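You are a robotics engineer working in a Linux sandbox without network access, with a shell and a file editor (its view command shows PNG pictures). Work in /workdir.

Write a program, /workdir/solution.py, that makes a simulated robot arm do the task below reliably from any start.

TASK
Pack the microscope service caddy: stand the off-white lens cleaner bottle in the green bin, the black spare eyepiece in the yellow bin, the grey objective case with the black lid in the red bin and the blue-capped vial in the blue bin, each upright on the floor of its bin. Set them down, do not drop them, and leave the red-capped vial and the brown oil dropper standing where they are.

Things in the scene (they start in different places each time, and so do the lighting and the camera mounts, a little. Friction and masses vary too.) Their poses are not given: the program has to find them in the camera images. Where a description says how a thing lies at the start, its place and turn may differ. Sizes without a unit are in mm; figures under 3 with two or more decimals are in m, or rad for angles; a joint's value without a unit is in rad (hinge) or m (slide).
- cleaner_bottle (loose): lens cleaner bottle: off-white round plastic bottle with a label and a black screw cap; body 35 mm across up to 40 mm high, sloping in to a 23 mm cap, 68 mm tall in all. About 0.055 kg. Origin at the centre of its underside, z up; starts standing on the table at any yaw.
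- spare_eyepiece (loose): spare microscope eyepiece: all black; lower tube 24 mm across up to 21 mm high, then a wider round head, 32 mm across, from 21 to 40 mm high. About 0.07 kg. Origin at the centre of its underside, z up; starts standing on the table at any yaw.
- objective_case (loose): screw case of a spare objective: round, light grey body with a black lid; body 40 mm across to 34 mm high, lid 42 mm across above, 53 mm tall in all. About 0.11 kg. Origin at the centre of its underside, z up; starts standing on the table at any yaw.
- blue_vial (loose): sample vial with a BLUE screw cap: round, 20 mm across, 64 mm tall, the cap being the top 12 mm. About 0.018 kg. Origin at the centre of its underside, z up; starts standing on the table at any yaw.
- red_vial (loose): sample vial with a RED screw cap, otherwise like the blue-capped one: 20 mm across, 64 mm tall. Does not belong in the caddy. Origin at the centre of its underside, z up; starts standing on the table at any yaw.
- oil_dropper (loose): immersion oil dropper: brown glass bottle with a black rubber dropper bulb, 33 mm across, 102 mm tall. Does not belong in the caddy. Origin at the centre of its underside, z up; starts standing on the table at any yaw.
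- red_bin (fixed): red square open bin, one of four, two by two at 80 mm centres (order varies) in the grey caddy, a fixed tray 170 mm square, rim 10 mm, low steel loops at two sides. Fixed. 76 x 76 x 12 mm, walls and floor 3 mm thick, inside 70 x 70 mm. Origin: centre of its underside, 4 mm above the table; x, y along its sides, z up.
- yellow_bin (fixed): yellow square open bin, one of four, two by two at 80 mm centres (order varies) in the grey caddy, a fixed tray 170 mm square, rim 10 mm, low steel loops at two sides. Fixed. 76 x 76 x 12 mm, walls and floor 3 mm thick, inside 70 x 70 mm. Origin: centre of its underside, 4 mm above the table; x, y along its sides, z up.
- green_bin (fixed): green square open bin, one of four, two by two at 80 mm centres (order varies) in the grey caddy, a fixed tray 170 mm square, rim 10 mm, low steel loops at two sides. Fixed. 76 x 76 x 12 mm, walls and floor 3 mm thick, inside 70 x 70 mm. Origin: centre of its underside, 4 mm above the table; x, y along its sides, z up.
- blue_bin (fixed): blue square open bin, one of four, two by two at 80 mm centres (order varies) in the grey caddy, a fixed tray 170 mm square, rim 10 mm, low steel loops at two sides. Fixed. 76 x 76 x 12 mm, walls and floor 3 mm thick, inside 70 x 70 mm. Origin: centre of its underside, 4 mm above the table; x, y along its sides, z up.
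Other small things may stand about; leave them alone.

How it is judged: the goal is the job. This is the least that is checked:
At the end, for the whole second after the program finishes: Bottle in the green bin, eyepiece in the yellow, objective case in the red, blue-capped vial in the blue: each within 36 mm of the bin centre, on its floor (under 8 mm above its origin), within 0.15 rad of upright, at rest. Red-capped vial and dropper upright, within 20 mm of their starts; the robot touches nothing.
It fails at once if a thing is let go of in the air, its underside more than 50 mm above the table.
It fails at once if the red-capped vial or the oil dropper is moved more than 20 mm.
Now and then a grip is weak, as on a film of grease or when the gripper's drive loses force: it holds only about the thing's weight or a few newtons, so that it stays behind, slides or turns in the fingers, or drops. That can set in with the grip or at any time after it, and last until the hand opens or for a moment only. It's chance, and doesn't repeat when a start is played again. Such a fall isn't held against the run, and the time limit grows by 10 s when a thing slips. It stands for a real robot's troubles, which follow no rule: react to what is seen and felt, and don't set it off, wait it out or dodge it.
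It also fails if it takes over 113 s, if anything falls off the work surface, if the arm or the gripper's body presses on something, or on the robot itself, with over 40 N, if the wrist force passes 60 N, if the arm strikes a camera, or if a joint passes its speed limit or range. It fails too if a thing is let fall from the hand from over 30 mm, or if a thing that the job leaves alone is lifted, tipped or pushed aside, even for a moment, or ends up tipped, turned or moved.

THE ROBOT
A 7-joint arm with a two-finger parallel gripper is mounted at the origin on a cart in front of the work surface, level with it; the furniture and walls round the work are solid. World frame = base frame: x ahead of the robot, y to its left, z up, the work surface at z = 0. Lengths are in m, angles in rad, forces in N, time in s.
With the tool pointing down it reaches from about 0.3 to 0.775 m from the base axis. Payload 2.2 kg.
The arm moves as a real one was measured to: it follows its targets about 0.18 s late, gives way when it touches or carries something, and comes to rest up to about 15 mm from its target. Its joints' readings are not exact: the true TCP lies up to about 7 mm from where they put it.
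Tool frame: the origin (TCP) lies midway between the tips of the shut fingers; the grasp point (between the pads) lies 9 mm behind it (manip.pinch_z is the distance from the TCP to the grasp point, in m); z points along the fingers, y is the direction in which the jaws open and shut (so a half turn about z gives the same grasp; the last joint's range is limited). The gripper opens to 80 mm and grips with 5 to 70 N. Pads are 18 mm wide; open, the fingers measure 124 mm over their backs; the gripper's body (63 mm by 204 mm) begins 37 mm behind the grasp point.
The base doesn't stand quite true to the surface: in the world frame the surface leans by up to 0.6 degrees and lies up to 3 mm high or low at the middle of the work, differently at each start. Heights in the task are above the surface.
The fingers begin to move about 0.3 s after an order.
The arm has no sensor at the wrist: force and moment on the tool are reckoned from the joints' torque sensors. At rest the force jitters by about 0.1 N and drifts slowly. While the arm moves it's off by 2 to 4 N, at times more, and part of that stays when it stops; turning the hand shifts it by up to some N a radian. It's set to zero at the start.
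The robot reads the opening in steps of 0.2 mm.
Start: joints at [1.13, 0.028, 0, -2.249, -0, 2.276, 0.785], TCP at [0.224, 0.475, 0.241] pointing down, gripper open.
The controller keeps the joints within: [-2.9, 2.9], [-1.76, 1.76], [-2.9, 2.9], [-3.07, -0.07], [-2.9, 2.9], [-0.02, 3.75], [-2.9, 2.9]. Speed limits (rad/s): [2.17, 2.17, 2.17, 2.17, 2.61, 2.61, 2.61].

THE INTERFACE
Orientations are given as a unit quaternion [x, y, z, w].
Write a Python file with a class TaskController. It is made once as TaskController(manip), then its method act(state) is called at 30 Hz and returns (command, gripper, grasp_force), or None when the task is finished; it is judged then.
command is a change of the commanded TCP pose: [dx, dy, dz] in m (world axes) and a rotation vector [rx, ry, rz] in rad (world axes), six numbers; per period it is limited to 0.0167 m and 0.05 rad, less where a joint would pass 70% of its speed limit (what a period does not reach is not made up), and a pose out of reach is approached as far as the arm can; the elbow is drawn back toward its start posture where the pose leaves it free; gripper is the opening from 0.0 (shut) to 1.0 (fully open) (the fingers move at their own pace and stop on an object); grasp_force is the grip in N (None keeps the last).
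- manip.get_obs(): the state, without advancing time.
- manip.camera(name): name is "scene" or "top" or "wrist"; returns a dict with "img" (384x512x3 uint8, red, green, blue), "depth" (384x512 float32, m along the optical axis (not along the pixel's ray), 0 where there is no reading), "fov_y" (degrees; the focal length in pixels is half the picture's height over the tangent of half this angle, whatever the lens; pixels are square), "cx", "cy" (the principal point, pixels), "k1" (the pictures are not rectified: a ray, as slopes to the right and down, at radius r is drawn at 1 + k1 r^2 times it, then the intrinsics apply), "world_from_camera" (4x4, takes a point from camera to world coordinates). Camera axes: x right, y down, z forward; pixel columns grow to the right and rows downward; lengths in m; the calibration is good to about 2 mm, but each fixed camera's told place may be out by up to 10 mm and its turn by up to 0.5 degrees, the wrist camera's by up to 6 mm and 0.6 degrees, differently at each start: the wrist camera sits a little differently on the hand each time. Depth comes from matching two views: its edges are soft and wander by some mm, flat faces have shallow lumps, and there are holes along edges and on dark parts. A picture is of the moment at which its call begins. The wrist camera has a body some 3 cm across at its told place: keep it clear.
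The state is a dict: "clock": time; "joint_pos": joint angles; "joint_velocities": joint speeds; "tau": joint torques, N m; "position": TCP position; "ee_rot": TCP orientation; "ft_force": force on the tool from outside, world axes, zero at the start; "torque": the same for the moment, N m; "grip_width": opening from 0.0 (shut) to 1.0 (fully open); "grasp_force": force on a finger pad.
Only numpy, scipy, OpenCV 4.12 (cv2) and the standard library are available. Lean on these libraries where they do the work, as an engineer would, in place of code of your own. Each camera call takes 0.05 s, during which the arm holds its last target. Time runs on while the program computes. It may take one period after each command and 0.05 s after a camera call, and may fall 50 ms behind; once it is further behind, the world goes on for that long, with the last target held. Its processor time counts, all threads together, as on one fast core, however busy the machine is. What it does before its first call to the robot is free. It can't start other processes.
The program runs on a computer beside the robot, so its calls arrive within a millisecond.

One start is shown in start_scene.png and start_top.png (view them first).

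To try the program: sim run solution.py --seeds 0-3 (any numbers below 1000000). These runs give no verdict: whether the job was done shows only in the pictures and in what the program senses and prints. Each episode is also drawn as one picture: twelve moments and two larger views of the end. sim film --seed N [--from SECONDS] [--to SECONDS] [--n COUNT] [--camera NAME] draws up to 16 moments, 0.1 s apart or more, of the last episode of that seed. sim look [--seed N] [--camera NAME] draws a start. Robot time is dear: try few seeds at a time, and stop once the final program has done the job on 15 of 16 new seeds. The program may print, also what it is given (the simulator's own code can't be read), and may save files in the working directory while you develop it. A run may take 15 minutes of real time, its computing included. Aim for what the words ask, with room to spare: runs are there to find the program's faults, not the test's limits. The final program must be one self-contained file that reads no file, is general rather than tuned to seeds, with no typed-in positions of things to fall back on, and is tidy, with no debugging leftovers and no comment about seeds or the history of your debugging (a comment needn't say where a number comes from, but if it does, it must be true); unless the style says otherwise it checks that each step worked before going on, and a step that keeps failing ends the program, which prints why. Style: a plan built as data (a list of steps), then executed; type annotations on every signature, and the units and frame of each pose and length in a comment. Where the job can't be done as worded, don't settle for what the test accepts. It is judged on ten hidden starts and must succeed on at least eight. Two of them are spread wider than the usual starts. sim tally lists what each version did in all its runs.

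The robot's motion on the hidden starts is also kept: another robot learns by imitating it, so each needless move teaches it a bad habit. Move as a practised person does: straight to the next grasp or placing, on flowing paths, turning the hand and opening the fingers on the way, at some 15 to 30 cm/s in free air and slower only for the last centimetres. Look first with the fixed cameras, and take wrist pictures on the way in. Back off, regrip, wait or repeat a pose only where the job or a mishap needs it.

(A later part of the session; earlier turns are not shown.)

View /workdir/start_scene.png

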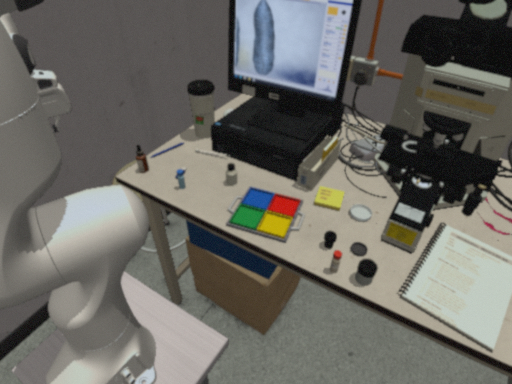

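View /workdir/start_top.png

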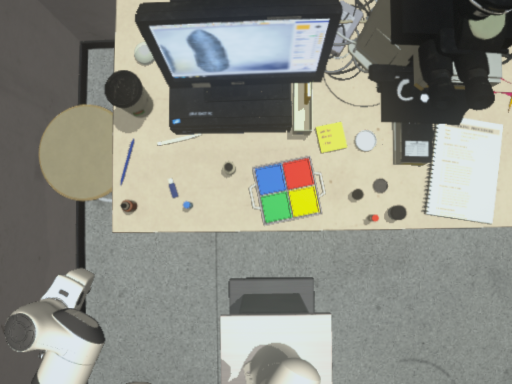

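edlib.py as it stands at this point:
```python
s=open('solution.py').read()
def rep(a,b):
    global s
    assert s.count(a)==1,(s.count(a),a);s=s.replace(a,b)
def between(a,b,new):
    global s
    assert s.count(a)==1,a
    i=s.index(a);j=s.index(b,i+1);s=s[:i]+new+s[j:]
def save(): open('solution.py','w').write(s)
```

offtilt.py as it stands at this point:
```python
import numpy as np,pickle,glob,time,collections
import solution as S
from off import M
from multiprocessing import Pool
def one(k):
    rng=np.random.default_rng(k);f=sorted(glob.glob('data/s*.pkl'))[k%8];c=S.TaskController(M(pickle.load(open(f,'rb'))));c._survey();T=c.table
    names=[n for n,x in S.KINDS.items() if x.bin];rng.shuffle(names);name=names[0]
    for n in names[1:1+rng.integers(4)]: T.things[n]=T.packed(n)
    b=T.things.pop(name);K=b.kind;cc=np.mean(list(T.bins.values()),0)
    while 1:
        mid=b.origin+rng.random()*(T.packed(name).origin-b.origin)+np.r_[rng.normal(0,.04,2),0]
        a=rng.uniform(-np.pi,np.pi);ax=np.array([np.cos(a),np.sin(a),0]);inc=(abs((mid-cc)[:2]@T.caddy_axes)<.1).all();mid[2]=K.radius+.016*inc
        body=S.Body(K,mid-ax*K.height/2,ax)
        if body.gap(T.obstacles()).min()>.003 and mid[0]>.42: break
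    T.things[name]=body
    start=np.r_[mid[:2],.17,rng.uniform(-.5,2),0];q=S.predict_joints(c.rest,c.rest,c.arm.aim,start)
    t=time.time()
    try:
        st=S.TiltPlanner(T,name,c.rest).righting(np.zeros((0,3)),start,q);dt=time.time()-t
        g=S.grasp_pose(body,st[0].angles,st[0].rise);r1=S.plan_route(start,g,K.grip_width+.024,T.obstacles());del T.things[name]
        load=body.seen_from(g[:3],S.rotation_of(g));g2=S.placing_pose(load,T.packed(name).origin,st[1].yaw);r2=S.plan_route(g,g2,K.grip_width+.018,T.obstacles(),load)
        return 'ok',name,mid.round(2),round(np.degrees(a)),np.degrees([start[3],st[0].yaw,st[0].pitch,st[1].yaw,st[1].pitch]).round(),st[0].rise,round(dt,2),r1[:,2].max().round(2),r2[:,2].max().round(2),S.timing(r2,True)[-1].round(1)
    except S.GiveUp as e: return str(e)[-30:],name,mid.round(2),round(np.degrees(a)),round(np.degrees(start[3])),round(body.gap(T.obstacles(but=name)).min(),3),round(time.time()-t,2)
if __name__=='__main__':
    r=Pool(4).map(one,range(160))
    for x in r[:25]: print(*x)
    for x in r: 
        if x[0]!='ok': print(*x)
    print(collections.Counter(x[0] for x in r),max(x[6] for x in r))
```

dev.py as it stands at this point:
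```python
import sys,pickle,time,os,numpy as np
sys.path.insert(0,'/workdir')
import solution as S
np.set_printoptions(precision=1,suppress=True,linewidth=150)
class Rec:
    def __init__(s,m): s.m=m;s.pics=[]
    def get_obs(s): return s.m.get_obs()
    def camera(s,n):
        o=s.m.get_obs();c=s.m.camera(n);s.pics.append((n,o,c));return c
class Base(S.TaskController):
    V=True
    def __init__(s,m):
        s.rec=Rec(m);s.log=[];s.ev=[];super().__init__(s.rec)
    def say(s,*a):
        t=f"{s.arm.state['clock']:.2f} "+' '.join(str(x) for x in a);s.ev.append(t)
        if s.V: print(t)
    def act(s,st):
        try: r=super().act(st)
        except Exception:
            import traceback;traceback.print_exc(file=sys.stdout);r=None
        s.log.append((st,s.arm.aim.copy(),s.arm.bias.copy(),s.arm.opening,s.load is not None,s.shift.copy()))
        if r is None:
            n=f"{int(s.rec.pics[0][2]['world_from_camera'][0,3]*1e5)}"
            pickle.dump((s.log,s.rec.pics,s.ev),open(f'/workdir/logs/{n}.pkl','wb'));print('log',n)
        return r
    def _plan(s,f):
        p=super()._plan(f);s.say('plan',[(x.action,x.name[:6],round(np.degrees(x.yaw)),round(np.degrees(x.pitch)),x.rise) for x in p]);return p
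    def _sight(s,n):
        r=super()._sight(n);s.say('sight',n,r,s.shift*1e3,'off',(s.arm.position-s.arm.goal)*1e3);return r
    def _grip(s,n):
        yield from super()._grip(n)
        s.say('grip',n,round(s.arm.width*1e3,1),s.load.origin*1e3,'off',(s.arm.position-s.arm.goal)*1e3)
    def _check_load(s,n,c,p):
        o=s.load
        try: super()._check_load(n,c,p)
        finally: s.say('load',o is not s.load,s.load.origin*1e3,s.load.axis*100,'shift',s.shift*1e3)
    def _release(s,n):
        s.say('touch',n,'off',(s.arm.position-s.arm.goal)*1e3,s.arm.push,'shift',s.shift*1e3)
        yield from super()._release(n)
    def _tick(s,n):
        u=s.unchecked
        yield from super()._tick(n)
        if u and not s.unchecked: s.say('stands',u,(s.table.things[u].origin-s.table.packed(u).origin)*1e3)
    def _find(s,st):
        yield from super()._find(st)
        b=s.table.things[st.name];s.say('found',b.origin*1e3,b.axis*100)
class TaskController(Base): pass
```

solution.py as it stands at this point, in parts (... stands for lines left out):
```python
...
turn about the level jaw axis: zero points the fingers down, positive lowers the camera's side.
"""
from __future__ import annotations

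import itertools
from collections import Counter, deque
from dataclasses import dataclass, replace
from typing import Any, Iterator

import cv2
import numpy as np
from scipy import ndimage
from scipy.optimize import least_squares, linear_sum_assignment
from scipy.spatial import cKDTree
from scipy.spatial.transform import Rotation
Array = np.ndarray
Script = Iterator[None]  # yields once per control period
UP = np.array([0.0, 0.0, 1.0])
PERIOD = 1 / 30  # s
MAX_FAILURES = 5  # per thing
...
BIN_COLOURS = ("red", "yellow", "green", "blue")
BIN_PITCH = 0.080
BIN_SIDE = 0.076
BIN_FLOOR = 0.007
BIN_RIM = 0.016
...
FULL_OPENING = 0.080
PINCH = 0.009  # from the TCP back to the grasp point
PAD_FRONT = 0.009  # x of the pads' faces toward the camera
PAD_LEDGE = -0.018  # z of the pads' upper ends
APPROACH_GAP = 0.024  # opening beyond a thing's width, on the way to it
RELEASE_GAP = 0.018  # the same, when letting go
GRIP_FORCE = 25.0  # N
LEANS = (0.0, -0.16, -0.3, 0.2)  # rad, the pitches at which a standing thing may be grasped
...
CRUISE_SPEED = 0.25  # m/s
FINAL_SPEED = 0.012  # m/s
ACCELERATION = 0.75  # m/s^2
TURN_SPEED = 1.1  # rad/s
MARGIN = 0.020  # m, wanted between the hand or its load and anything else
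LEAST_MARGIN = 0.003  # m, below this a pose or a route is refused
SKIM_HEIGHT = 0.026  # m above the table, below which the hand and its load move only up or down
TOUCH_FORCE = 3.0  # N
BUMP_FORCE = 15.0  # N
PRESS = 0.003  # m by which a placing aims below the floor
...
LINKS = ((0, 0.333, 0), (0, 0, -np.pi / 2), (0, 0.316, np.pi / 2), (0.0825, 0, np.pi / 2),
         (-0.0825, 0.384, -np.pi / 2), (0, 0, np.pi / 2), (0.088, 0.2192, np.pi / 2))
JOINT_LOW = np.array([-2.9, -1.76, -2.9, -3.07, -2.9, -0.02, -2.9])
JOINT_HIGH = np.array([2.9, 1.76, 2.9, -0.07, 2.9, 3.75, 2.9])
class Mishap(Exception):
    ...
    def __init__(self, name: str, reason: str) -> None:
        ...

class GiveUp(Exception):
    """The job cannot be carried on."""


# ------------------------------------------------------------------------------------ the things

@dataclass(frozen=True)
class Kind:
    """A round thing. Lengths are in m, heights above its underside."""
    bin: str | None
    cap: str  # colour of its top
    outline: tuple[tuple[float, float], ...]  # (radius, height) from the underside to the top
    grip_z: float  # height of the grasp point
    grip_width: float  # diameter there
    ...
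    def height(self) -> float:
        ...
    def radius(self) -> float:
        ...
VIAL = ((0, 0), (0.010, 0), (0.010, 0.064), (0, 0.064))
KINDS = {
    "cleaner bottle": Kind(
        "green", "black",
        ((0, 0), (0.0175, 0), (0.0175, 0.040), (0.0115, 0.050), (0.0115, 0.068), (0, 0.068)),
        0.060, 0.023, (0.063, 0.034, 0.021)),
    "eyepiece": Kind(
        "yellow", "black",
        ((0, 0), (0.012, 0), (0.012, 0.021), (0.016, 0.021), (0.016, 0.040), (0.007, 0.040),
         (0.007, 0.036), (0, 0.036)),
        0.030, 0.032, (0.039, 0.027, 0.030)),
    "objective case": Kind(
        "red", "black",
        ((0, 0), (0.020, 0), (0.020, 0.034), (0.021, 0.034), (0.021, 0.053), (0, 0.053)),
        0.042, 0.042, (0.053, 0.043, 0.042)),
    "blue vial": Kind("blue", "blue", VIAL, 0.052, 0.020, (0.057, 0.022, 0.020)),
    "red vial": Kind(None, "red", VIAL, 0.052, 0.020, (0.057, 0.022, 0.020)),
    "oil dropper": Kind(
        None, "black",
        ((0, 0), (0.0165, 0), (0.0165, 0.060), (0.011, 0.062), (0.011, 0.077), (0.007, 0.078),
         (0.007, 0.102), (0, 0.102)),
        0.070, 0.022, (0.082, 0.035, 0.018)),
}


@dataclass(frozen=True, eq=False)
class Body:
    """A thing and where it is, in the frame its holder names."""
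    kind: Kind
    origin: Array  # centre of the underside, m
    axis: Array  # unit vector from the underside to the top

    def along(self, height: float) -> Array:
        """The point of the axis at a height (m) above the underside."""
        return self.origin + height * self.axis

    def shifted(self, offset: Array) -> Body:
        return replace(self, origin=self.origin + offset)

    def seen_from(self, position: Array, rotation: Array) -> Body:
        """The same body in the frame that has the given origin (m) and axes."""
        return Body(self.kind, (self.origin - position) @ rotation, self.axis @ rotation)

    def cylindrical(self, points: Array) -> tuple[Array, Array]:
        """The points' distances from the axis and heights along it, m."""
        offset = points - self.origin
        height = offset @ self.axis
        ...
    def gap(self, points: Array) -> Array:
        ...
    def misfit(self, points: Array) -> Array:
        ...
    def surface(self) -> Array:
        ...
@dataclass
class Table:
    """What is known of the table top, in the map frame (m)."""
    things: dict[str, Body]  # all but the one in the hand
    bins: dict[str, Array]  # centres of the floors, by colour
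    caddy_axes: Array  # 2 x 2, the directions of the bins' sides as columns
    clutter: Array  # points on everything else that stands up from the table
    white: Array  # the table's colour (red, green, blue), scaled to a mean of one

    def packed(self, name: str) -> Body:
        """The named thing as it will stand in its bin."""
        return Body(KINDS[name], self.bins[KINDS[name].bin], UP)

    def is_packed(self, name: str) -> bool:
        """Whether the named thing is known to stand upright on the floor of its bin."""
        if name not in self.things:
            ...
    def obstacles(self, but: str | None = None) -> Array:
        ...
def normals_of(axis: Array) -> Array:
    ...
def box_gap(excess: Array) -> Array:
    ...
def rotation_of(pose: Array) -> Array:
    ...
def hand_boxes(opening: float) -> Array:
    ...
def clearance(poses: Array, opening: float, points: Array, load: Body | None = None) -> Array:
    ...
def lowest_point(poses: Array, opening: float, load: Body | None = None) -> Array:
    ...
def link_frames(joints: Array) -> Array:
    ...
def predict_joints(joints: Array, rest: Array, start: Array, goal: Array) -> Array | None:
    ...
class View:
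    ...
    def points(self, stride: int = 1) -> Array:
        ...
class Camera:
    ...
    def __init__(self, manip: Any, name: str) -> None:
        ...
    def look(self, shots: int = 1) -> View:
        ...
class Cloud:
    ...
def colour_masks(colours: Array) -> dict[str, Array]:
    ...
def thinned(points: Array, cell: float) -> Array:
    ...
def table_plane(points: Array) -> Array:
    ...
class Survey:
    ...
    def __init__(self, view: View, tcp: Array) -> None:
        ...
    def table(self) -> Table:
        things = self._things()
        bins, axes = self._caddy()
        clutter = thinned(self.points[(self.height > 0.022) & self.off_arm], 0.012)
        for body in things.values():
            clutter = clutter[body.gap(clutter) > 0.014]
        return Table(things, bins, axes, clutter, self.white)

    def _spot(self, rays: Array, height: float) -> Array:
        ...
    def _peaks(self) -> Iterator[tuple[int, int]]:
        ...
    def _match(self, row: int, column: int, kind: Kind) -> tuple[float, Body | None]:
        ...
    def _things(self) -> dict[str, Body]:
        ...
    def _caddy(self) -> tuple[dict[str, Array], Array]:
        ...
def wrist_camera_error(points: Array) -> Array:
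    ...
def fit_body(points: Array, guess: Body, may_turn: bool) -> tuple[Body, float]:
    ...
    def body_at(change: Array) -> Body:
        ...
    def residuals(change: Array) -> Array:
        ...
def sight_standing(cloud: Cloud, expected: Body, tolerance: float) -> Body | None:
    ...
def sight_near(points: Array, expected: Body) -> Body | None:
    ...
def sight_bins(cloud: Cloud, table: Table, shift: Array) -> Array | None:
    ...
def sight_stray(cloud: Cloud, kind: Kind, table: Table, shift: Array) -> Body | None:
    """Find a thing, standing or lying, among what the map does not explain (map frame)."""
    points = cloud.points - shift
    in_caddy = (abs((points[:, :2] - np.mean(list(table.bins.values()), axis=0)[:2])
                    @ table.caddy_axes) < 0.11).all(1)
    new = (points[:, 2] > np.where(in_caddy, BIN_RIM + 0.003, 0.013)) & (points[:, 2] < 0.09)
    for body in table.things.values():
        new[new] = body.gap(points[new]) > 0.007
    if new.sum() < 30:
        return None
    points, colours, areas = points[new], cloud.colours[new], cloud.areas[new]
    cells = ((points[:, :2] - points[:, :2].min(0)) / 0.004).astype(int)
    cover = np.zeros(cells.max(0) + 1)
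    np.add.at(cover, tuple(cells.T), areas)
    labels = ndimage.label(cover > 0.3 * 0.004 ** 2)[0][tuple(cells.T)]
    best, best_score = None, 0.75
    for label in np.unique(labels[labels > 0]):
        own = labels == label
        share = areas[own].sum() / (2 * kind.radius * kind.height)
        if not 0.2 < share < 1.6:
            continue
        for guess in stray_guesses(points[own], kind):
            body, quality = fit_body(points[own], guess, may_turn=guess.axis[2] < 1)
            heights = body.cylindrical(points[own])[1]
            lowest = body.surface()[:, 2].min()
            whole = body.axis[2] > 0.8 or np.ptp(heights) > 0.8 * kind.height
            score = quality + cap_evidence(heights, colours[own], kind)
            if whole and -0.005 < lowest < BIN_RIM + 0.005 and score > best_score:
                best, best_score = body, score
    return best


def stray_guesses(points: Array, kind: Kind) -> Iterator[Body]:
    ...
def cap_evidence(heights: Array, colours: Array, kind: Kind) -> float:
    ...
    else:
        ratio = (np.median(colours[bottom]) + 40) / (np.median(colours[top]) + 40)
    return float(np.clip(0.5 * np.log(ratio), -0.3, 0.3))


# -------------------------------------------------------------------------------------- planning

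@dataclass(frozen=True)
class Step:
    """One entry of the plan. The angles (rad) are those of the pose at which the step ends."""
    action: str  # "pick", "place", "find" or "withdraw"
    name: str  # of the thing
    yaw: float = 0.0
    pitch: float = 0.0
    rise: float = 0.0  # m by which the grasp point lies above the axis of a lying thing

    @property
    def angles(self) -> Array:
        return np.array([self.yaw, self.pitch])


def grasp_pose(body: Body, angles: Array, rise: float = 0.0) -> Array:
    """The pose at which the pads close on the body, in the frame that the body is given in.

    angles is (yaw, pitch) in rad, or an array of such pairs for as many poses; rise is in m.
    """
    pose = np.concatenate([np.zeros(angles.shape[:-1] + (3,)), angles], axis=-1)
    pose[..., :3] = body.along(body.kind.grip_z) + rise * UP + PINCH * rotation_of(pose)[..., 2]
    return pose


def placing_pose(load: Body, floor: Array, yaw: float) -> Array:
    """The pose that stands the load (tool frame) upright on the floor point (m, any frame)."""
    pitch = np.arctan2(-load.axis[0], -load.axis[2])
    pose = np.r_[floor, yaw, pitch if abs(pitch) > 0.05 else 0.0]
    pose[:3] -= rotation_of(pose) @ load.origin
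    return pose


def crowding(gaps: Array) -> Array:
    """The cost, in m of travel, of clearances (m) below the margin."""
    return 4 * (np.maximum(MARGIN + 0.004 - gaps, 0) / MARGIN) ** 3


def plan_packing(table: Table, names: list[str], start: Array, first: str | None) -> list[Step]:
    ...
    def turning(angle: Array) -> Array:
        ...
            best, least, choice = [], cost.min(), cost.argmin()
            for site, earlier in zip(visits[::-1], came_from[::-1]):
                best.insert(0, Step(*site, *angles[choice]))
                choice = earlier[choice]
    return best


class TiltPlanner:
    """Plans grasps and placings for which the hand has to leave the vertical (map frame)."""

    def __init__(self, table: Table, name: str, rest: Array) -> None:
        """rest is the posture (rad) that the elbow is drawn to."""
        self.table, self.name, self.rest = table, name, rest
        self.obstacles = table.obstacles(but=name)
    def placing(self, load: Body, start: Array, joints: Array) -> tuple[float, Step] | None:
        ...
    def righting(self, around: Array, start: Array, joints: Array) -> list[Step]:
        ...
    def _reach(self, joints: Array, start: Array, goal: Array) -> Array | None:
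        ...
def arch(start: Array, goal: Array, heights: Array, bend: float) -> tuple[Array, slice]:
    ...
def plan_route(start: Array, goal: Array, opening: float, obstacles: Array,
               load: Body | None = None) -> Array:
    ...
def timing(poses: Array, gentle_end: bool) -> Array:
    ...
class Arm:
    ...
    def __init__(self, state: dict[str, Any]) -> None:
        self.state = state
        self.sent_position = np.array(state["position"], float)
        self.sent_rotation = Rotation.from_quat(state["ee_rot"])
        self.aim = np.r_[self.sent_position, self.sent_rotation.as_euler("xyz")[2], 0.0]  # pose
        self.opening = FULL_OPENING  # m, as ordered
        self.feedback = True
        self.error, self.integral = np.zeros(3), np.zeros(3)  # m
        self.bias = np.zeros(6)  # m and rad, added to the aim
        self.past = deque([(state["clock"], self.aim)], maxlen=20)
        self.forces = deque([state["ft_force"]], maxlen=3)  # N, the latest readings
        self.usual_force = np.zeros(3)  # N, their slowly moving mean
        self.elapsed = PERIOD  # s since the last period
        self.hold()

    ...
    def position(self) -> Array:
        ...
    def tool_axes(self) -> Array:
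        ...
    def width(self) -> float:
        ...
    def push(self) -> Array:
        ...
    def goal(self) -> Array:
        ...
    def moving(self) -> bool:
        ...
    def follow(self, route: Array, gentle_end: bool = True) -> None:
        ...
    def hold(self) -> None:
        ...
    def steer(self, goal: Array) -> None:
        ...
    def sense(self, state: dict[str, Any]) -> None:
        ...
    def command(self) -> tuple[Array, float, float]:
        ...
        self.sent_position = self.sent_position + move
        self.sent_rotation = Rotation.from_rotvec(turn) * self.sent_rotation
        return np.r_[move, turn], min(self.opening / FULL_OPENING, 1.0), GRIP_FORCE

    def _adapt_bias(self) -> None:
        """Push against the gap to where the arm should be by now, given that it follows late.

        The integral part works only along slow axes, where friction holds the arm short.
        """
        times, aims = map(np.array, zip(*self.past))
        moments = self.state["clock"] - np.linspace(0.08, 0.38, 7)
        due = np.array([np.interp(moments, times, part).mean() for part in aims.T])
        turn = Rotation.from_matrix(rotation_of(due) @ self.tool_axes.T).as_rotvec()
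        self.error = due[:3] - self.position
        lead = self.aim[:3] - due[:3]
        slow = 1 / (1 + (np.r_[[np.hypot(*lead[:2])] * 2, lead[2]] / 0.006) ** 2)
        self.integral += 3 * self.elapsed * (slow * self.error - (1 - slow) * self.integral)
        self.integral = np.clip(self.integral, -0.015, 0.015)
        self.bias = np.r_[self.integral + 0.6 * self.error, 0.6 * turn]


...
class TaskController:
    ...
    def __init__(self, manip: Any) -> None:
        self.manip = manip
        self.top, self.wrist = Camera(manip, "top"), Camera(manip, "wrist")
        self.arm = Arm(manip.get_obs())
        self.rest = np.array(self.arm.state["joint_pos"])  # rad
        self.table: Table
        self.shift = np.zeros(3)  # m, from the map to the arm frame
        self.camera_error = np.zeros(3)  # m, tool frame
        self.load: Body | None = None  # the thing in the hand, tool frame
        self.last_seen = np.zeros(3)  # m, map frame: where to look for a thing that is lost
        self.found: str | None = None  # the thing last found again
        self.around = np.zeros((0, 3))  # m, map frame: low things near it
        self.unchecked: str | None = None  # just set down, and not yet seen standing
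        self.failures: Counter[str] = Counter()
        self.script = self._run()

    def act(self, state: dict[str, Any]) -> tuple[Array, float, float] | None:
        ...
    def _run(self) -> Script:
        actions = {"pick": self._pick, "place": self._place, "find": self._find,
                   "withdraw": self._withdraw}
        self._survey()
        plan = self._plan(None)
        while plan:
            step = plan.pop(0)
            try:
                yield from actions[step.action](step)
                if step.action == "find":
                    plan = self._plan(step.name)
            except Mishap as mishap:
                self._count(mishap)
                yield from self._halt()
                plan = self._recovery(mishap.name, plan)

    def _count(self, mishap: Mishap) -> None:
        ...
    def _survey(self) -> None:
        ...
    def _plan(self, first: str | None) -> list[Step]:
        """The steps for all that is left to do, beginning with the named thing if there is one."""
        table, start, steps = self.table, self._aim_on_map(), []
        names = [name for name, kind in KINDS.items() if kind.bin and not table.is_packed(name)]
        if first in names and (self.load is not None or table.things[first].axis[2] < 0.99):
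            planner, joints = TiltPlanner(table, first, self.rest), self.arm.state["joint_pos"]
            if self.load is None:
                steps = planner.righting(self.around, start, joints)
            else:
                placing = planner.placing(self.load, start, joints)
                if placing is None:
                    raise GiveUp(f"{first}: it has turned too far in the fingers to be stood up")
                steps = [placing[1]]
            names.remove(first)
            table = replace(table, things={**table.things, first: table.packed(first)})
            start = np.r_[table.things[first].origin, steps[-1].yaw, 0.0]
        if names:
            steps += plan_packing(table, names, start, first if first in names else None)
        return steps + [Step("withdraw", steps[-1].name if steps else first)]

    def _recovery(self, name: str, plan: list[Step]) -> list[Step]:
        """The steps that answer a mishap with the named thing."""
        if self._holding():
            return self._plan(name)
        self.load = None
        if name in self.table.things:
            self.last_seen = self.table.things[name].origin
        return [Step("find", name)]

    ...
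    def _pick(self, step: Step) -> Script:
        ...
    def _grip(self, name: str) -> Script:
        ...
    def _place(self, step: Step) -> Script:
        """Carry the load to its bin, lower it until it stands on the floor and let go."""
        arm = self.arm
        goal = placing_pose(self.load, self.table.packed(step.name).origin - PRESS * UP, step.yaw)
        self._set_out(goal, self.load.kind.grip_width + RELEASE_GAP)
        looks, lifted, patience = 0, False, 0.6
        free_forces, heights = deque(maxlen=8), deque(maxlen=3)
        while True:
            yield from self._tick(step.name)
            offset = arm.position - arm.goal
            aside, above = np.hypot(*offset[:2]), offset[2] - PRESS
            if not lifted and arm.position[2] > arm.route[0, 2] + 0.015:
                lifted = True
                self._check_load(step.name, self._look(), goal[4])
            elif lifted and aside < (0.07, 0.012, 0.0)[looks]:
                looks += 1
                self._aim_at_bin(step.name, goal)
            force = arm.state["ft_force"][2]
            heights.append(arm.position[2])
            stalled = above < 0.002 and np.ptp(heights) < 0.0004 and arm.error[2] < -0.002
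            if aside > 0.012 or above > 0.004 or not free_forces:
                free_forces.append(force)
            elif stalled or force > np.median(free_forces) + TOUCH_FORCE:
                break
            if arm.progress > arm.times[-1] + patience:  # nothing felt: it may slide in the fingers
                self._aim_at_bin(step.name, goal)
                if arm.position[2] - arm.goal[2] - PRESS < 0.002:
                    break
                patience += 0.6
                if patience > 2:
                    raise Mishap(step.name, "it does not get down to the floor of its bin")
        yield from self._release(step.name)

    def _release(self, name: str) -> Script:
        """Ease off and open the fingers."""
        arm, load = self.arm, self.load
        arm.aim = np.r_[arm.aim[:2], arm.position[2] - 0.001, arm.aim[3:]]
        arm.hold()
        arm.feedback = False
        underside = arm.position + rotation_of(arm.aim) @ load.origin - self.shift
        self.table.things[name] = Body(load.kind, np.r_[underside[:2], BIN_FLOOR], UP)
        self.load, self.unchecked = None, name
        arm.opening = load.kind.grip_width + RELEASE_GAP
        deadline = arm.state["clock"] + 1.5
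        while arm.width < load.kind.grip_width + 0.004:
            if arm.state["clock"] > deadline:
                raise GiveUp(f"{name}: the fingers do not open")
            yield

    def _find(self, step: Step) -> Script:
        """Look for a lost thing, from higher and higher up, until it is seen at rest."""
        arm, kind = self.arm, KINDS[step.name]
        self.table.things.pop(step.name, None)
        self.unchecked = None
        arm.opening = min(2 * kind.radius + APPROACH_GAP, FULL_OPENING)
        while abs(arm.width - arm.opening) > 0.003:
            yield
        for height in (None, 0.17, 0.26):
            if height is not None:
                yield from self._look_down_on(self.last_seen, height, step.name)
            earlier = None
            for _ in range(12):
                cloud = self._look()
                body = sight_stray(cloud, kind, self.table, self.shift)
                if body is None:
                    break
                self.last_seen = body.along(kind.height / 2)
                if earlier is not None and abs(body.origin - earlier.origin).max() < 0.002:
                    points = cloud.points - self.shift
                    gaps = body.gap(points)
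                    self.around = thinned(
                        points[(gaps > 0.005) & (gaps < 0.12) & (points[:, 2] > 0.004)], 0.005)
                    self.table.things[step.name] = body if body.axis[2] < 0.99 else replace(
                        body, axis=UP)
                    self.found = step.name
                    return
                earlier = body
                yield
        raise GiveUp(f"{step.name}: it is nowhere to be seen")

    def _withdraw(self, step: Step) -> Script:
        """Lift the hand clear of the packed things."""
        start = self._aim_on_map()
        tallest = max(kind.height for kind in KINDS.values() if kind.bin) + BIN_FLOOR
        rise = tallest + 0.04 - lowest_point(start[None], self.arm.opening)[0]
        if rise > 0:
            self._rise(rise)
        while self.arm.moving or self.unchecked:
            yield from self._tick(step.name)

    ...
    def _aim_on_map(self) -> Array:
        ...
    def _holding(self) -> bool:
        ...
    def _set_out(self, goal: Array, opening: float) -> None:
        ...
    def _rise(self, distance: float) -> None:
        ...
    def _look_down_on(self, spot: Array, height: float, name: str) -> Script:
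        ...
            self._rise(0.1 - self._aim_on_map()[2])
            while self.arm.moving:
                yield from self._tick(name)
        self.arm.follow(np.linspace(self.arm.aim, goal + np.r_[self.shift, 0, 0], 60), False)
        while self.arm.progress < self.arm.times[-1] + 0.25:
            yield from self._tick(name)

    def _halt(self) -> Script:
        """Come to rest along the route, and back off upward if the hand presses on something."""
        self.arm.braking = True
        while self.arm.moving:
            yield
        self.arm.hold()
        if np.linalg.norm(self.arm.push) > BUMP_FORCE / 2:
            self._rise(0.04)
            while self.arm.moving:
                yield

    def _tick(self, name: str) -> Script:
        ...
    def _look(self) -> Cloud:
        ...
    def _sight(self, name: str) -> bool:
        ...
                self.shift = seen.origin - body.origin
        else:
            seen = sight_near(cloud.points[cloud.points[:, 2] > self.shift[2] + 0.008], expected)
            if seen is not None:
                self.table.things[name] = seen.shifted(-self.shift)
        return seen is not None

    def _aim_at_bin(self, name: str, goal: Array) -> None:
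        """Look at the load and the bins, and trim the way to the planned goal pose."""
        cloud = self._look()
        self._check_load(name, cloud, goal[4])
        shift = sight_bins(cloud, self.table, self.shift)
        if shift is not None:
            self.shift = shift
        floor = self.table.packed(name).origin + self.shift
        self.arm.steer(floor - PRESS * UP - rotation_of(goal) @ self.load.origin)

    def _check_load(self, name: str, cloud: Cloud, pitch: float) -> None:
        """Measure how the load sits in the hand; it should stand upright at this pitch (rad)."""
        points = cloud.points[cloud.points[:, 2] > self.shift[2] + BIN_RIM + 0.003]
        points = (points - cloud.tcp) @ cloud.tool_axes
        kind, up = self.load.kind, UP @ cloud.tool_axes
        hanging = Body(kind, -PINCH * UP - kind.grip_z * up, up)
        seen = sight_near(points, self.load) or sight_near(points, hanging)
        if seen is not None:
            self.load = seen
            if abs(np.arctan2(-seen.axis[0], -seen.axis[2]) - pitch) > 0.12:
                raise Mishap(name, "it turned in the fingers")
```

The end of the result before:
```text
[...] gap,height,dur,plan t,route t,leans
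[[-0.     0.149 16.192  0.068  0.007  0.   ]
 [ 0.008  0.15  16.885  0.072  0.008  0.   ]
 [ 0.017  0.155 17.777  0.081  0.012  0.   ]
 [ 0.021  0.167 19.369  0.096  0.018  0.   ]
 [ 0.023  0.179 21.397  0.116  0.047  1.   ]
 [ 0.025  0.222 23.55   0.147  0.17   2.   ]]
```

```bash
cd /workdir; cat > reg.py <<'E'
import numpy as np,pickle,glob
np.set_printoptions(precision=2,suppress=True,linewidth=150)
L=[pickle.load(open(f,'rb'))[0] for f in sorted(glob.glob('logs/*.pkl')) if '45061' not in f]
for log in L:
    g=np.array([[l[0]['clock'],l[0]['grasp_force'],l[4]] for l in log]);print(g[(g[:,2]>0)&(g[:,1]<20)][:,:2].tolist())
for d0 in (.002,.005,.01,.02,.04):
  X=[];Y=[];E=[]
  for log in L:
    t=np.array([l[0]['clock'] for l in log]);p=np.array([l[0]['position'] for l in log]);a=np.array([l[1][:3] for l in log]);b=np.array([l[2][:3] for l in log])
    sm=lambda z:np.mean([np.array([np.interp(t-o,t,z[:,k]) for k in range(z.shape[1])]).T for o in np.linspace(.08,.38,7)],0)
    th=np.arctan2(a[:,1],a[:,0]);rot=lambda v:np.c_[v[:,0]*np.cos(th)+v[:,1]*np.sin(th),-v[:,0]*np.sin(th)+v[:,1]*np.cos(th),v[:,2]]
    da=np.diff(a,axis=0,prepend=a[:1]);dl=rot(da);s=np.zeros(3);S=[]
    for d in dl:
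        n=np.linalg.norm(d)
        if n>1e-9: s=s+(1-np.exp(-n/d0))*(d/n-s)
        S.append(s)
    X.append(np.c_[sm(np.array(S)),np.ones(len(t))]);Y.append(rot(sm(a+b)-p)*1e3);E.append(rot(sm(a)-p)*1e3)
  per=[np.linalg.lstsq(x,y,rcond=None)[0][2,0] for x,y in zip(X,Y)]
  X=np.vstack(X);Y=np.vstack(Y);c=np.linalg.lstsq(X,Y,rcond=None)[0];print(d0,Y.std(0),(Y-X@c).std(0),np.vstack(E).std(0),np.array(per));print(c.T)
E
python3 reg.py
```

```text
[]
[]
[]
[]
[[17.6667, 9.418962774210929], [17.7, 7.052914642263204]]
[[5.3917, 18.720891773700714], [5.425, 6.247061714529991], [5.4583, 4.151389449834824]]
[]
[[17.5667, 7.869765982031822], [17.6, 2.503344677388668], [17.6333, 1.4223064854741096], [17.6667, 1.2398140970617533], [17.7, 1.2004836229607463], [17.7333, 1.1917047807946801], [17.7667, 1.189593868330121], [17.8, 1.1891045328229666], [17.8333, 1.1889771837741137], [17.8667, 1.1889556283131242], [17.9, 1.1889566201716661], [17.9333, 1.188947232440114], [17.9667, 1.1889315443113446], [18.0, 1.1889378866180778], [18.0333, 1.1889389902353287], [18.0667, 1.1889436561614275], [18.1, 1.188940959982574]]
[]
0.002 [7.54 4.72 4.02] [4.85 3.69 2.67] [4.65 3.29 3.07] [-6.02 -6.98 -5.16 -6.37 -4.66 -5.8  -6.27 -6.42 -5.61]
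[[18.52  0.98 -5.86 -0.71]
 [ 1.44 -5.23 -0.65 -0.93]
 [-9.06  0.28  3.22  0.56]]
0.005 [7.54 4.72 4.02] [4.28 3.62 2.55] [4.65 3.29 3.07] [-7.52 -8.12 -6.68 -7.67 -6.17 -7.   -7.73 -7.63 -7.18]
[[18.26  0.81 -7.27 -1.47]
 [ 1.47 -5.39 -0.67 -0.98]
 [-9.1   0.35  3.62  0.86]]
0.01 [7.54 4.72 4.02] [3.65 3.52 2.58] [4.65 3.29 3.07] [-8.51 -8.9  -8.02 -8.52 -7.84 -7.8  -8.69 -8.53 -8.51]
[[18.51  0.64 -8.38 -2.13]
 [ 1.56 -5.64 -0.65 -1.02]
 [-9.39  0.39  3.64  1.01]]
0.02 [7.54 4.72 4.02] [2.83 3.41 2.73] [4.65 3.29 3.07] [-9.61 -9.84 -9.38 -9.37 -9.72 -8.61 -9.84 -9.56 -9.64]
[[19.42  0.46 -9.52 -2.76]
 [ 1.83 -5.86 -0.56 -1.07]
 [-9.84  0.4   3.35  1.02]]
0.04 [7.54 4.72 4.02] [2.36 3.45 2.99] [4.65 3.29 3.07] [-11.51 -11.79 -11.08 -10.77 -12.27 -10.19 -12.04 -11.55 -11.14]
[[ 19.78   0.36 -11.33  -3.27]
 [  2.01  -5.72  -0.38  -1.09]
 [ -9.8    0.36   2.98   0.93]]
```

```bash
cd /workdir; cat > brk.py <<'E'
import solution as S,numpy as np,collections,offtilt
from multiprocessing import Pool
st={}
oR=S.TiltPlanner._reach;oP=S.TiltPlanner.placing
def R(s,j,a,g):
    r=oR(s,j,a,g);st['reach'+st['ph']]=st.get('reach'+st['ph'],0)+1
    return r
def P(s,*a):
    st['pl']=st.get('pl',0)+1;st['ph']='P';r=oP(s,*a);st['ph']='G';return r
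S.TiltPlanner._reach=R;S.TiltPlanner.placing=P
def f(k):
    st.clear();st['ph']='G';r=offtilt.one(k)
    if r[0]=='ok': return 'ok'
    if 'route' in r[0]: return 'route'
    if 'reachG' not in st: return 'no grasp clearance '+r[1]
    if 'pl' not in st: return 'grasp kin'
    if 'reachP' not in st: return 'place clearance '+r[1]
    return 'place kin '+r[1]
print(sorted(collections.Counter(Pool(4).map(f,range(200))).items()))
E
OMP_NUM_THREADS=1 python3 brk.py
```

```text
[('grasp kin', 1), ('no grasp clearance blue vial', 11), ('no grasp clearance cleaner bottle', 16), ('no grasp clearance eyepiece', 12), ('no grasp clearance objective case', 6), ('ok', 99), ('place clearance blue vial', 6), ('place clearance cleaner bottle', 6), ('place clearance eyepiece', 13), ('place clearance objective case', 5), ('place kin blue vial', 5), ('place kin cleaner bottle', 7), ('place kin eyepiece', 3), ('place kin objective case', 8), ('route', 2)]
```

```bash
cd /workdir; cat > ed4.py <<'E'
from edlib import *
between("@dataclass(frozen=True)\nclass Step","def grasp_pose",'''@dataclass(frozen=True, eq=False)
class Step:
    """One entry of the plan. Yaw and pitch (rad) are those of the pose at which the step ends."""
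    action: str  # "pick", "place", "find" or "withdraw"
    name: str  # of the thing
    yaw: float = 0.0
    pitch: float = 0.0
    rise: float = 0.0  # pick: m by which the grasp point lies above the axis of a lying thing
    lying: Body | None = None  # place: how to lay the thing (map frame), if not into its bin

    @property
    def angles(self) -> Array:
        return np.array([self.yaw, self.pitch])


''')
between("def placing_pose","def crowding",'''def lean_of(axis: Array, yaw: float) -> float:
    """The angle (rad) by which an axis leans from the vertical toward the heading yaw (rad)."""
    return float(np.arctan2(axis[0] * np.cos(yaw) + axis[1] * np.sin(yaw), axis[2]))


def placing_pose(load: Body, target: Body, yaw: float) -> Array:
    """The pose, in the target's frame, that brings the load (tool frame) onto the target."""
    pitch = lean_of(target.axis, yaw) - np.arctan2(load.axis[0], -load.axis[2])
    pose = np.r_[target.origin, yaw, pitch if abs(pitch) > 0.05 else 0.0]
    pose[:3] -= rotation_of(pose) @ load.origin
    return pose


''')
between("class TiltPlanner","def arch(",'''class RescuePlanner:
    """Plans for a thing that has toppled, or turned in the fingers (map frame).

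    A lying thing is grasped with the hand aslant one way and stood up with the hand aslant the
    other way. Where it lies badly for that, it is first laid down afresh.
    """

    def __init__(self, table: Table, name: str, rest: Array) -> None:
        """rest is the posture (rad) that the elbow is drawn to."""
        self.table, self.name, self.rest = table, name, rest
        self.obstacles = table.obstacles(but=name)
        self.low_obstacles = np.vstack([self.obstacles, table.ground[table.ground[:, 2] > 0.004]])

    def placing(self, load: Body, start: Array, joints: Array) -> tuple[float, Step] | None:
        """The cost and the step of the best way to stand the load (tool frame) in its bin."""
        yaws = start[3] + np.radians(np.arange(-195, 196, 15))
        poses = np.array([placing_pose(load, self.table.packed(self.name), yaw) for yaw in yaws])
        opening = load.kind.grip_width + RELEASE_GAP
        gaps = np.minimum(clearance(poses, opening, self.obstacles),
                          lowest_point(poses, opening) - BIN_RIM + 0.004)
        costs = crowding(gaps) + 0.1 * abs(yaws - start[3])
        for index in np.argsort(costs):
            if gaps[index] > 0.008 and self._reach(joints, start, poses[index]) is not None:
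                return costs[index], Step("place", self.name, *poses[index, 3:])
        return None

    def righting(self, start: Array, joints: Array) -> list[Step]:
        """Steps from the start pose and joints (rad) toward standing the toppled thing up."""
        body = self.table.things[self.name]
        steps = self._at_once(body, start, joints) or self._laying_afresh(body, start, joints)
        if not steps:
            raise GiveUp(f"{self.name}: it lies where the hand cannot stand it up")
        return steps

    def _at_once(self, body: Body, start: Array, joints: Array) -> list[Step]:
        """The steps that take the lying body to its bin in one go, if there are any."""
        best, least = [], np.inf
        shares = (0.2, 0.3, 0.4, 0.5, 0.6, 1.0)
        for cost, pick, pose, there in self._grasps(body, shares, 0.45, start, joints):
            if cost + 0.3 > least:
                break
            placing = self.placing(body.seen_from(pose[:3], rotation_of(pose)), pose, there)
            if placing is not None and cost + placing[0] < least:
                best, least = [pick, placing[1]], cost + placing[0]
        return best

    def _laying_afresh(self, body: Body, start: Array, joints: Array) -> list[Step]:
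        """The steps that move the lying body to where it can be stood up in one go, if any."""
        shares = (-0.2, 0.0, 0.2, 0.4, 0.5)
        grasps = list(itertools.islice(self._grasps(body, shares, 0.0, start, joints), 4))
        opening = body.kind.grip_width + RELEASE_GAP
        for target in self._berths(body):
            heading = np.arctan2(target.axis[1], target.axis[0])
            for (_, pick, pose, there), turns in itertools.product(grasps, (0, 1, -1)):
                swing = heading - np.arctan2(body.axis[1], body.axis[0])
                yaw = pose[3] + (swing + np.pi) % (2 * np.pi) - np.pi + turns * 2 * np.pi
                goal = placing_pose(body.seen_from(pose[:3], rotation_of(pose)), target, yaw)
                if (abs(yaw - pose[3]) > 4.5 or lowest_point(goal[None], opening)[0] < 0
                        or clearance(goal[None], opening, self.obstacles)[0] < 0.012):
                    continue
                after = self._reach(there, pose, goal)
                if after is None:
                    continue
                if self._at_once(target, goal, after):
                    return [pick, Step("place", self.name, *goal[3:], lying=target),
                            Step("find", self.name)]
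                break
        return []

    def _berths(self, body: Body) -> Iterator[Body]:
        """Ways to lay the body on bare table, the roomiest and nearest places first."""
        ground, kind = self.table.ground, body.kind
        bare = thinned(ground[abs(ground[:, 2]) < 0.004] * [1, 1, 0], 0.01)
        spots = thinned(bare, 0.02)
        if not len(spots):
            return
        seen = cKDTree(bare).query_ball_point(spots, 0.05, return_length=True) * 0.01 ** 2
        low = cKDTree(self.low_obstacles[:, :2]).query(spots[:, :2])[0]
        spots = spots[(seen > 0.8 * np.pi * 0.05 ** 2) & (low > 0.045)]
        room = cKDTree(self.obstacles[:, :2]).query(spots[:, :2])[0]
        costs = np.linalg.norm(spots - body.origin, axis=1) - 3 * np.minimum(room, 0.14)
        for _ in range(min(3, len(spots))):
            spot = spots[costs.argmin()]
            costs[np.linalg.norm(spots - spot, axis=1) < 0.05] += 1
            for turn in np.radians([0, 45, -45, 90, -90]):
                heading = np.arctan2(spot[1], spot[0]) + turn
                axis = np.array([np.cos(heading), np.sin(heading), 0])
                yield Body(kind, spot + kind.radius * UP - kind.height / 2 * axis, axis)

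    def _grasps(self, body: Body, shares: tuple[float, ...], best_share: float, start: Array,
                joints: Array) -> Iterator[tuple[float, Step, Array, Array]]:
        """Cost, step, pose and joints (rad) of the possible grasps, the cheapest first.

        The hand leans by one of the given shares of the body's own lean.
        """
        heading = np.arctan2(body.axis[1], body.axis[0])
        options = []
        for yaw, share, rise in itertools.product(heading + np.pi * np.arange(-2, 3), shares,
                                                  (0.0, 0.003, 0.005, 0.007)):
            lean = lean_of(body.axis, yaw)
            if abs(share * lean) < 1.0 and abs(yaw - start[3]) < 4.5:
                cost = 40 * rise + ((share - best_share) * lean) ** 2 + 0.1 * abs(yaw - start[3])
                options.append((cost, Step("pick", self.name, yaw, share * lean, rise)))
        poses = np.array([grasp_pose(body, step.angles, step.rise) for _, step in options])
        opening = body.kind.grip_width + APPROACH_GAP
        room = clearance(poses, opening, self.obstacles)
        footing = np.minimum(clearance(poses, opening, self.low_obstacles),
                             lowest_point(poses, opening))
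        costs = (np.array([cost for cost, _ in options]) + crowding(room)
                 + 200 * np.maximum(0.004 - footing, 0))
        tried = set()
        for index in np.argsort(costs):
            step = options[index][1]
            if room[index] > 0.005 and footing[index] > 0 and (step.yaw, step.pitch) not in tried:
                tried.add((step.yaw, step.pitch))
                there = self._reach(joints, start, poses[index])
                if there is not None:
                    yield costs[index], step, poses[index], there

    def _reach(self, joints: Array, start: Array, goal: Array) -> Array | None:
        """The joints (rad) at the goal pose, if the arm gets there with its wrist clear."""
        joints = predict_joints(joints, self.rest, start, goal)
        if joints is None:
            return None
        wrist = link_frames(joints)[4, :3, 3]
        room = min(wrist[2], np.linalg.norm(self.obstacles - wrist, axis=1).min())
        return joints if room > 0.1 else None


''')
rep('''    white: Array  # the table's colour (red, green, blue), scaled to a mean of one
''','''    white: Array  # the table's colour (red, green, blue), scaled to a mean of one
    ground: Array  # points seen at close range round the thing that was last lost and found
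''')
rep("Table(things, bins, axes, clutter, self.white)","Table(things, bins, axes, clutter, self.white, np.zeros((0, 3)))")
rep('''        self.around = np.zeros((0, 3))  # m, map frame: low things near it
''','')
rep('''            planner, joints = TiltPlanner(table, first, self.rest), self.arm.state["joint_pos"]
            if self.load is None:
                steps = planner.righting(self.around, start, joints)
''','''            planner, joints = RescuePlanner(table, first, self.rest), self.arm.state["joint_pos"]
            if self.load is None:
                steps = planner.righting(start, joints)
                if steps[-1].action == "find":
                    return steps
''')
rep("plan = self._recovery(mishap.name, plan)","plan = self._recovery(mishap.name)")
rep("def _recovery(self, name: str, plan: list[Step])","def _recovery(self, name: str)")
rep('''        """Carry the load to its bin, lower it until it stands on the floor and let go."""
        arm = self.arm
        goal = placing_pose(self.load, self.table.packed(step.name).origin - PRESS * UP, step.yaw)
''','''        """Carry the load to its place, lower it until it is down and let go."""
        arm = self.arm
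        goal = self._placing_pose(step)
''')
rep("self._check_load(step.name, self._look(), goal[4])","self._check_load(step, self._look())")
s_=None
import edlib
edlib.s=edlib.s.replace("self._aim_at_bin(step.name, goal)","self._trim_placing(step)")
rep('''"it does not get down to the floor of its bin")
        yield from self._release(step.name)''','''"it does not get down to its place")
        yield from self._release(step)''')
between("    def _release(self","    def _find(self",'''    def _release(self, step: Step) -> Script:
        """Ease off and open the fingers."""
        arm, load = self.arm, self.load
        arm.aim = np.r_[arm.aim[:2], arm.position[2] - 0.001, arm.aim[3:]]
        arm.hold()
        arm.feedback = False
        origin = arm.position + arm.tool_axes @ load.origin - self.shift
        self.table.things[step.name] = replace(self._target(step), origin=origin)
        self.load, self.last_seen = None, origin
        self.unchecked = None if step.lying else step.name
        deadline, free = arm.state["clock"] + 1.5, arm.width + 0.004
        arm.opening = arm.width + RELEASE_GAP
        while arm.width < free:
            if arm.state["clock"] > deadline:
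                raise GiveUp(f"{step.name}: the fingers do not open")
            yield

''')
between("    def _find(self","    def _withdraw",'''    def _find(self, step: Step) -> Script:
        """Look for a lost thing: from where the hand is, then from higher and higher up."""
        arm, kind = self.arm, KINDS[step.name]
        self.table.things.pop(step.name, None)
        self.unchecked = None
        arm.opening = kind.grip_width + APPROACH_GAP
        deadline = arm.state["clock"] + 1.0
        while arm.width < arm.opening - 0.004 and arm.state["clock"] < deadline:
            yield
        for height in (None, 0.17, 0.27):
            if height is not None:
                yield from self._look_down_on(self.last_seen, height, step.name)
            body = yield from self._see_at_rest(kind)
            if body is not None and (height is not None or body.axis[2] == 1):
                self.table.things[step.name], self.found = body, step.name
                return
        raise GiveUp(f"{step.name}: it is nowhere to be seen")

''')
rep('''    def _halt(self)''','''    def _see_at_rest(self, kind: Kind) -> Generator[None, None, Body | None]:
        """Watch a stray thing until it is still, and note the ground round it (map frame)."""
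        earlier = None
        for _ in range(25):
            cloud = self._look()
            body = sight_stray(cloud, kind, self.table, self.shift)
            if body is None:
                break
            self.last_seen = body.along(kind.height / 2)
            if earlier is not None and abs(body.origin - earlier.origin).max() < 0.002:
                points = cloud.points - self.shift
                points[body.gap(points) < 0.005, 2] = 0
                self.table.ground = thinned(points[points[:, 2] < 0.03], 0.005)
                return body
            earlier = body
            yield
        return None

    def _halt(self)''')
rep("from typing import Any, Iterator","from typing import Any, Generator, Iterator")
rep('''                best, best_score = body, score
    return best''','''                best, best_score = body, score
    return replace(best, axis=UP) if best is not None and best.axis[2] > 0.99 else best''')
between("    def _aim_at_bin(self","        points = cloud.points[cloud.points[:, 2] > self.shift[2] + BIN_RIM",'''    def _target(self, step: Step) -> Body:
        """Where a placing step is to leave its thing, map frame."""
        return step.lying or self.table.packed(step.name)

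    def _placing_pose(self, step: Step) -> Array:
        """The pose (map frame) to aim for with the load as it now sits in the hand."""
        return placing_pose(self.load, self._target(step).shifted(-PRESS * UP), step.yaw)

    def _trim_placing(self, step: Step) -> None:
        """Look at the load and the bins, and steer accordingly."""
        cloud = self._look()
        self._check_load(step, cloud)
        shift = None if step.lying else sight_bins(cloud, self.table, self.shift)
        if shift is not None:
            self.shift = shift
        origin = self._target(step).origin + self.shift - PRESS * UP
        self.arm.steer(origin - rotation_of(self.arm.route[-1]) @ self.load.origin)

    def _check_load(self, step: Step, cloud: Cloud) -> None:
        """Measure how the load sits in the hand, and check that the placing still suits it."""
''')
rep('''            if abs(np.arctan2(-seen.axis[0], -seen.axis[2]) - pitch) > 0.12:
                raise Mishap(name, "it turned in the fingers")''','''            if abs(self._placing_pose(step)[4] - self.arm.route[-1, 4]) > 0.12:
                raise Mishap(step.name, "it turned in the fingers")''')
# friction feed-forward
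rep('''        self.error, self.integral = np.zeros(3), np.zeros(3)  # m
''','''        self.error, self.integral = np.zeros(3), np.zeros(3)  # m
        self.climb = 0.0  # from -1 to 1: how steeply the aim has risen over its last centimetre
''')
rep('''        self.bias = np.r_[self.integral + 0.6 * self.error, 0.6 * turn]
''','''        stride = aims[-1, :3] - aims[-2, :3]
        length = np.linalg.norm(stride) + 1e-9
        self.climb += (1 - np.exp(-length / 0.012)) * (stride[2] / length - self.climb)
        outward = np.r_[self.aim[:2], 0] / np.hypot(*self.aim[:2])
        friction = self.climb * (0.002 * UP - 0.007 * outward)
        self.bias = np.r_[self.integral + friction + 0.6 * self.error, 0.6 * turn]
''')
rep('''        The integral part works only along slow axes, where friction holds the arm short.
''','''        The integral part works only along slow axes, where friction holds the arm short. Friction
        also draws a rising hand outward and a sinking one inward, which is countered beforehand.
''')
save()
E
python3 ed4.py
python3 - <<'E'
s=open('/workdir/offtilt.py').read()
i=s.index("        st=S.TiltPlanner");j=s.index("    except")
s=s[:i]+'''        g=np.mgrid[-.13:.15:.005,-.2:.2:.005].reshape(2,-1).T+mid[:2];g=g[(g[:,0]>.39)&(g[:,1]<.46)];T.ground=np.c_[g,.014*(abs((g-cc[:2])@T.caddy_axes)<.086).all(1)]
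        st=S.RescuePlanner(T,name,c.rest).righting(start,q);dt=time.time()-t
        g=S.grasp_pose(body,st[0].angles,st[0].rise);r1=S.plan_route(start,g,K.grip_width+.024,T.obstacles());del T.things[name]
        load=body.seen_from(g[:3],S.rotation_of(g));g2=S.placing_pose(load,st[1].lying or T.packed(name),st[1].yaw);r2=S.plan_route(g,g2,K.grip_width+.018,T.obstacles(),load)
        return 'ok'+str(len(st)),name,mid.round(2),round(np.degrees(a)),np.degrees([start[3],st[0].yaw,st[0].pitch,st[1].yaw,st[1].pitch]).round(),st[0].rise,round(dt,2),r1[:,2].max().round(2),r2[:,2].max().round(2),S.timing(r2,True)[-1].round(1)
'''+s[j:].replace("x[0]!='ok'","x[0][:2]!='ok'").replace('r[:25]','r[:12]')
open('/workdir/offtilt.py','w').write(s)
s=open('/workdir/dev.py').read()
s=s.replace("def _check_load(s,n,c,p)","def _check_load(s,n,c)").replace("super()._check_load(n,c,p)","super()._check_load(n,c)").replace("s.say('touch',n,","s.say('touch',n.name,")
open('/workdir/dev.py','w').write(s)
E
OMP_NUM_THREADS=1 python3 offtilt.py
```

```text
ok3 objective case [ 0.51 -0.12  0.02] 38 [ 76.  38. -18.  75. -18.] 0.003 0.33 0.17 0.07 1.7
ok2 cleaner bottle [0.51 0.   0.03] 118 [ 30. 118.  36. 118. -54.] 0.0 0.04 0.17 0.1 2.3
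re the hand cannot stand it up blue vial [0.45 0.1  0.03] 82 -2 0.007 0.03
re the hand cannot stand it up blue vial [0.45 0.14 0.01] -8 -6 0.009 0.05
ok3 blue vial [ 0.44 -0.11  0.01] 174 [ 24.  -6.  -0. 159.   0.] 0.003 0.35 0.17 0.06 3.5
ok2 blue vial [0.51 0.17 0.01] -42 [ 30. -42.  18. -57. -72.] 0.005 0.06 0.17 0.1 2.5
ok3 cleaner bottle [0.53 0.31 0.02] -61 [ 69. 119.  -0. 215.   0.] 0.0 0.32 0.17 0.06 2.5
re the hand cannot stand it up cleaner bottle [0.57 0.17 0.02] -20 44 0.019 0.05
ok3 blue vial [0.55 0.19 0.01] -8 [  6. 172. -18. 250. -18.] 0.007 0.29 0.17 0.06 2.2
ok3 blue vial [ 0.56 -0.05  0.03] 150 [ 95. 150.   0.  33.   0.] 0.003 0.38 0.17 0.07 2.8
ok2 objective case [ 0.49 -0.    0.04] -131 [ 70.  49. -45.  49.  45.] 0.0 0.06 0.17 0.09 2.3
re the hand cannot stand it up blue vial [0.45 0.13 0.01] 154 -19 0.022 0.05
re the hand cannot stand it up blue vial [0.45 0.1  0.03] 82 -2 0.007 0.03
re the hand cannot stand it up blue vial [0.45 0.14 0.01] -8 -6 0.009 0.05
re the hand cannot stand it up cleaner bottle [0.57 0.17 0.02] -20 44 0.019 0.05
re the hand cannot stand it up blue vial [0.45 0.13 0.01] 154 -19 0.022 0.05
re the hand cannot stand it up eyepiece [0.5  0.43 0.02] -97 67 0.16 1.88
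re the hand cannot stand it up blue vial [0.5  0.13 0.01] 161 59 0.064 0.05
re the hand cannot stand it up eyepiece [ 0.56 -0.25  0.02] -172 97 0.027 0.04
re the hand cannot stand it up cleaner bottle [ 0.46 -0.19  0.02] -41 33 0.012 0.06
re the hand cannot stand it up objective case [ 0.54 -0.28  0.02] 17 62 0.022 0.05
re the hand cannot stand it up eyepiece [0.51 0.14 0.02] -61 97 0.056 0.7
re the hand cannot stand it up blue vial [0.49 0.12 0.01] -173 28 0.067 0.06
re the hand cannot stand it up cleaner bottle [0.5  0.32 0.02] -62 -13 0.042 0.04
re the hand cannot stand it up objective case [ 0.52 -0.16  0.02] 168 68 0.028 0.04
re the hand cannot stand it up eyepiece [0.47 0.34 0.02] -18 112 0.119 2.12
re the hand cannot stand it up blue vial [0.52 0.22 0.01] -166 91 0.046 0.05
re the hand cannot stand it up eyepiece [0.53 0.03 0.03] 152 39 0.005 0.07
is no clear route for the hand cleaner bottle [ 0.57 -0.28  0.02] -54 45 0.037 0.15
re the hand cannot stand it up eyepiece [0.58 0.07 0.03] -121 20 0.06 0.06
is no clear route for the hand eyepiece [ 0.57 -0.14  0.02] -102 87 0.079 0.31
re the hand cannot stand it up cleaner bottle [0.56 0.09 0.03] 60 89 0.062 0.16
re the hand cannot stand it up cleaner bottle [0.63 0.31 0.02] -16 67 0.008 0.03
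re the hand cannot stand it up blue vial [ 0.46 -0.15  0.03] -3 20 0.018 0.05
re the hand cannot stand it up blue vial [ 0.49 -0.19  0.01] 162 109 0.03 0.05
re the hand cannot stand it up cleaner bottle [0.54 0.13 0.02] 179 114 0.05 0.07
re the hand cannot stand it up objective case [0.6  0.2  0.02] 34 11 0.044 0.09
re the hand cannot stand it up eyepiece [0.52 0.22 0.02] 69 -10 0.058 0.49
re the hand cannot stand it up blue vial [0.52 0.09 0.03] -175 31 0.068 0.22
re the hand cannot stand it up cleaner bottle [0.53 0.17 0.02] -40 86 0.082 0.05
re the hand cannot stand it up cleaner bottle [0.56 0.16 0.02] 43 -13 0.017 0.05
re the hand cannot stand it up eyepiece [0.54 0.17 0.02] 158 3 0.07 0.05
re the hand cannot stand it up blue vial [0.5  0.14 0.01] 11 32 0.046 0.06
is no clear route for the hand eyepiece [ 0.61 -0.2   0.02] -112 49 0.048 0.13
re the hand cannot stand it up eyepiece [0.56 0.11 0.03] -135 72 0.008 0.06
re the hand cannot stand it up eyepiece [ 0.49 -0.07  0.02] -147 109 0.034 0.05
re the hand cannot stand it up eyepiece [ 0.46 -0.12  0.02] 89 -24 0.083 1.22
re the hand cannot stand it up cleaner bottle [0.54 0.01 0.03] 25 12 0.017 0.08
re the hand cannot stand it up cleaner bottle [0.52 0.25 0.02] -143 13 0.016 0.04
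re the hand cannot stand it up objective case [ 0.54 -0.1   0.02] 91 77 0.08 1.26
re the hand cannot stand it up eyepiece [0.71 0.24 0.02] -130 18 0.015 0.05
re the hand cannot stand it up objective case [ 0.57 -0.06  0.02] -1 90 0.062 0.96
re the hand cannot stand it up eyepiece [0.59 0.19 0.02] 52 34 0.063 0.05
re the hand cannot stand it up eyepiece [ 0.54 -0.05  0.03] -138 61 0.018 0.1
re the hand cannot stand it up cleaner bottle [0.46 0.31 0.02] -167 68 0.04 0.04
re the hand cannot stand it up objective case [0.59 0.13 0.02] -123 113 0.04 0.11
re the hand cannot stand it up objective case [ 0.56 -0.06  0.02] -145 34 0.014 0.1
re the hand cannot stand it up cleaner bottle [0.5  0.21 0.02] 107 79 0.03 0.05
re the hand cannot stand it up blue vial [0.54 0.16 0.01] 160 2 0.034 0.05
re the hand cannot stand it up blue vial [ 0.52 -0.16  0.01] -9 53 0.064 0.07
re the hand cannot stand it up eyepiece [0.62 0.08 0.02] 21 38 0.021 0.06
re the hand cannot stand it up blue vial [0.48 0.14 0.01] -42 14 0.091 0.06
re the hand cannot stand it up eyepiece [ 0.54 -0.22  0.02] -154 106 0.007 0.04
re the hand cannot stand it up cleaner bottle [0.54 0.21 0.02] -67 56 0.025 0.06
re the hand cannot stand it up eyepiece [ 0.52 -0.37  0.02] 104 102 0.039 0.04
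re the hand cannot stand it up cleaner bottle [0.51 0.18 0.02] 81 2 0.058 0.04
re the hand cannot stand it up cleaner bottle [0.63 0.22 0.02] 58 1 0.014 0.05
re the hand cannot stand it up blue vial [0.47 0.27 0.01] 175 21 0.025 0.04
re the hand cannot stand it up cleaner bottle [0.53 0.18 0.02] -42 115 0.02 0.05
Counter({'ok2': 60, 're the hand cannot stand it up': 54, 'ok3': 43, 'is no clear route for the hand': 3}) 2.12
```

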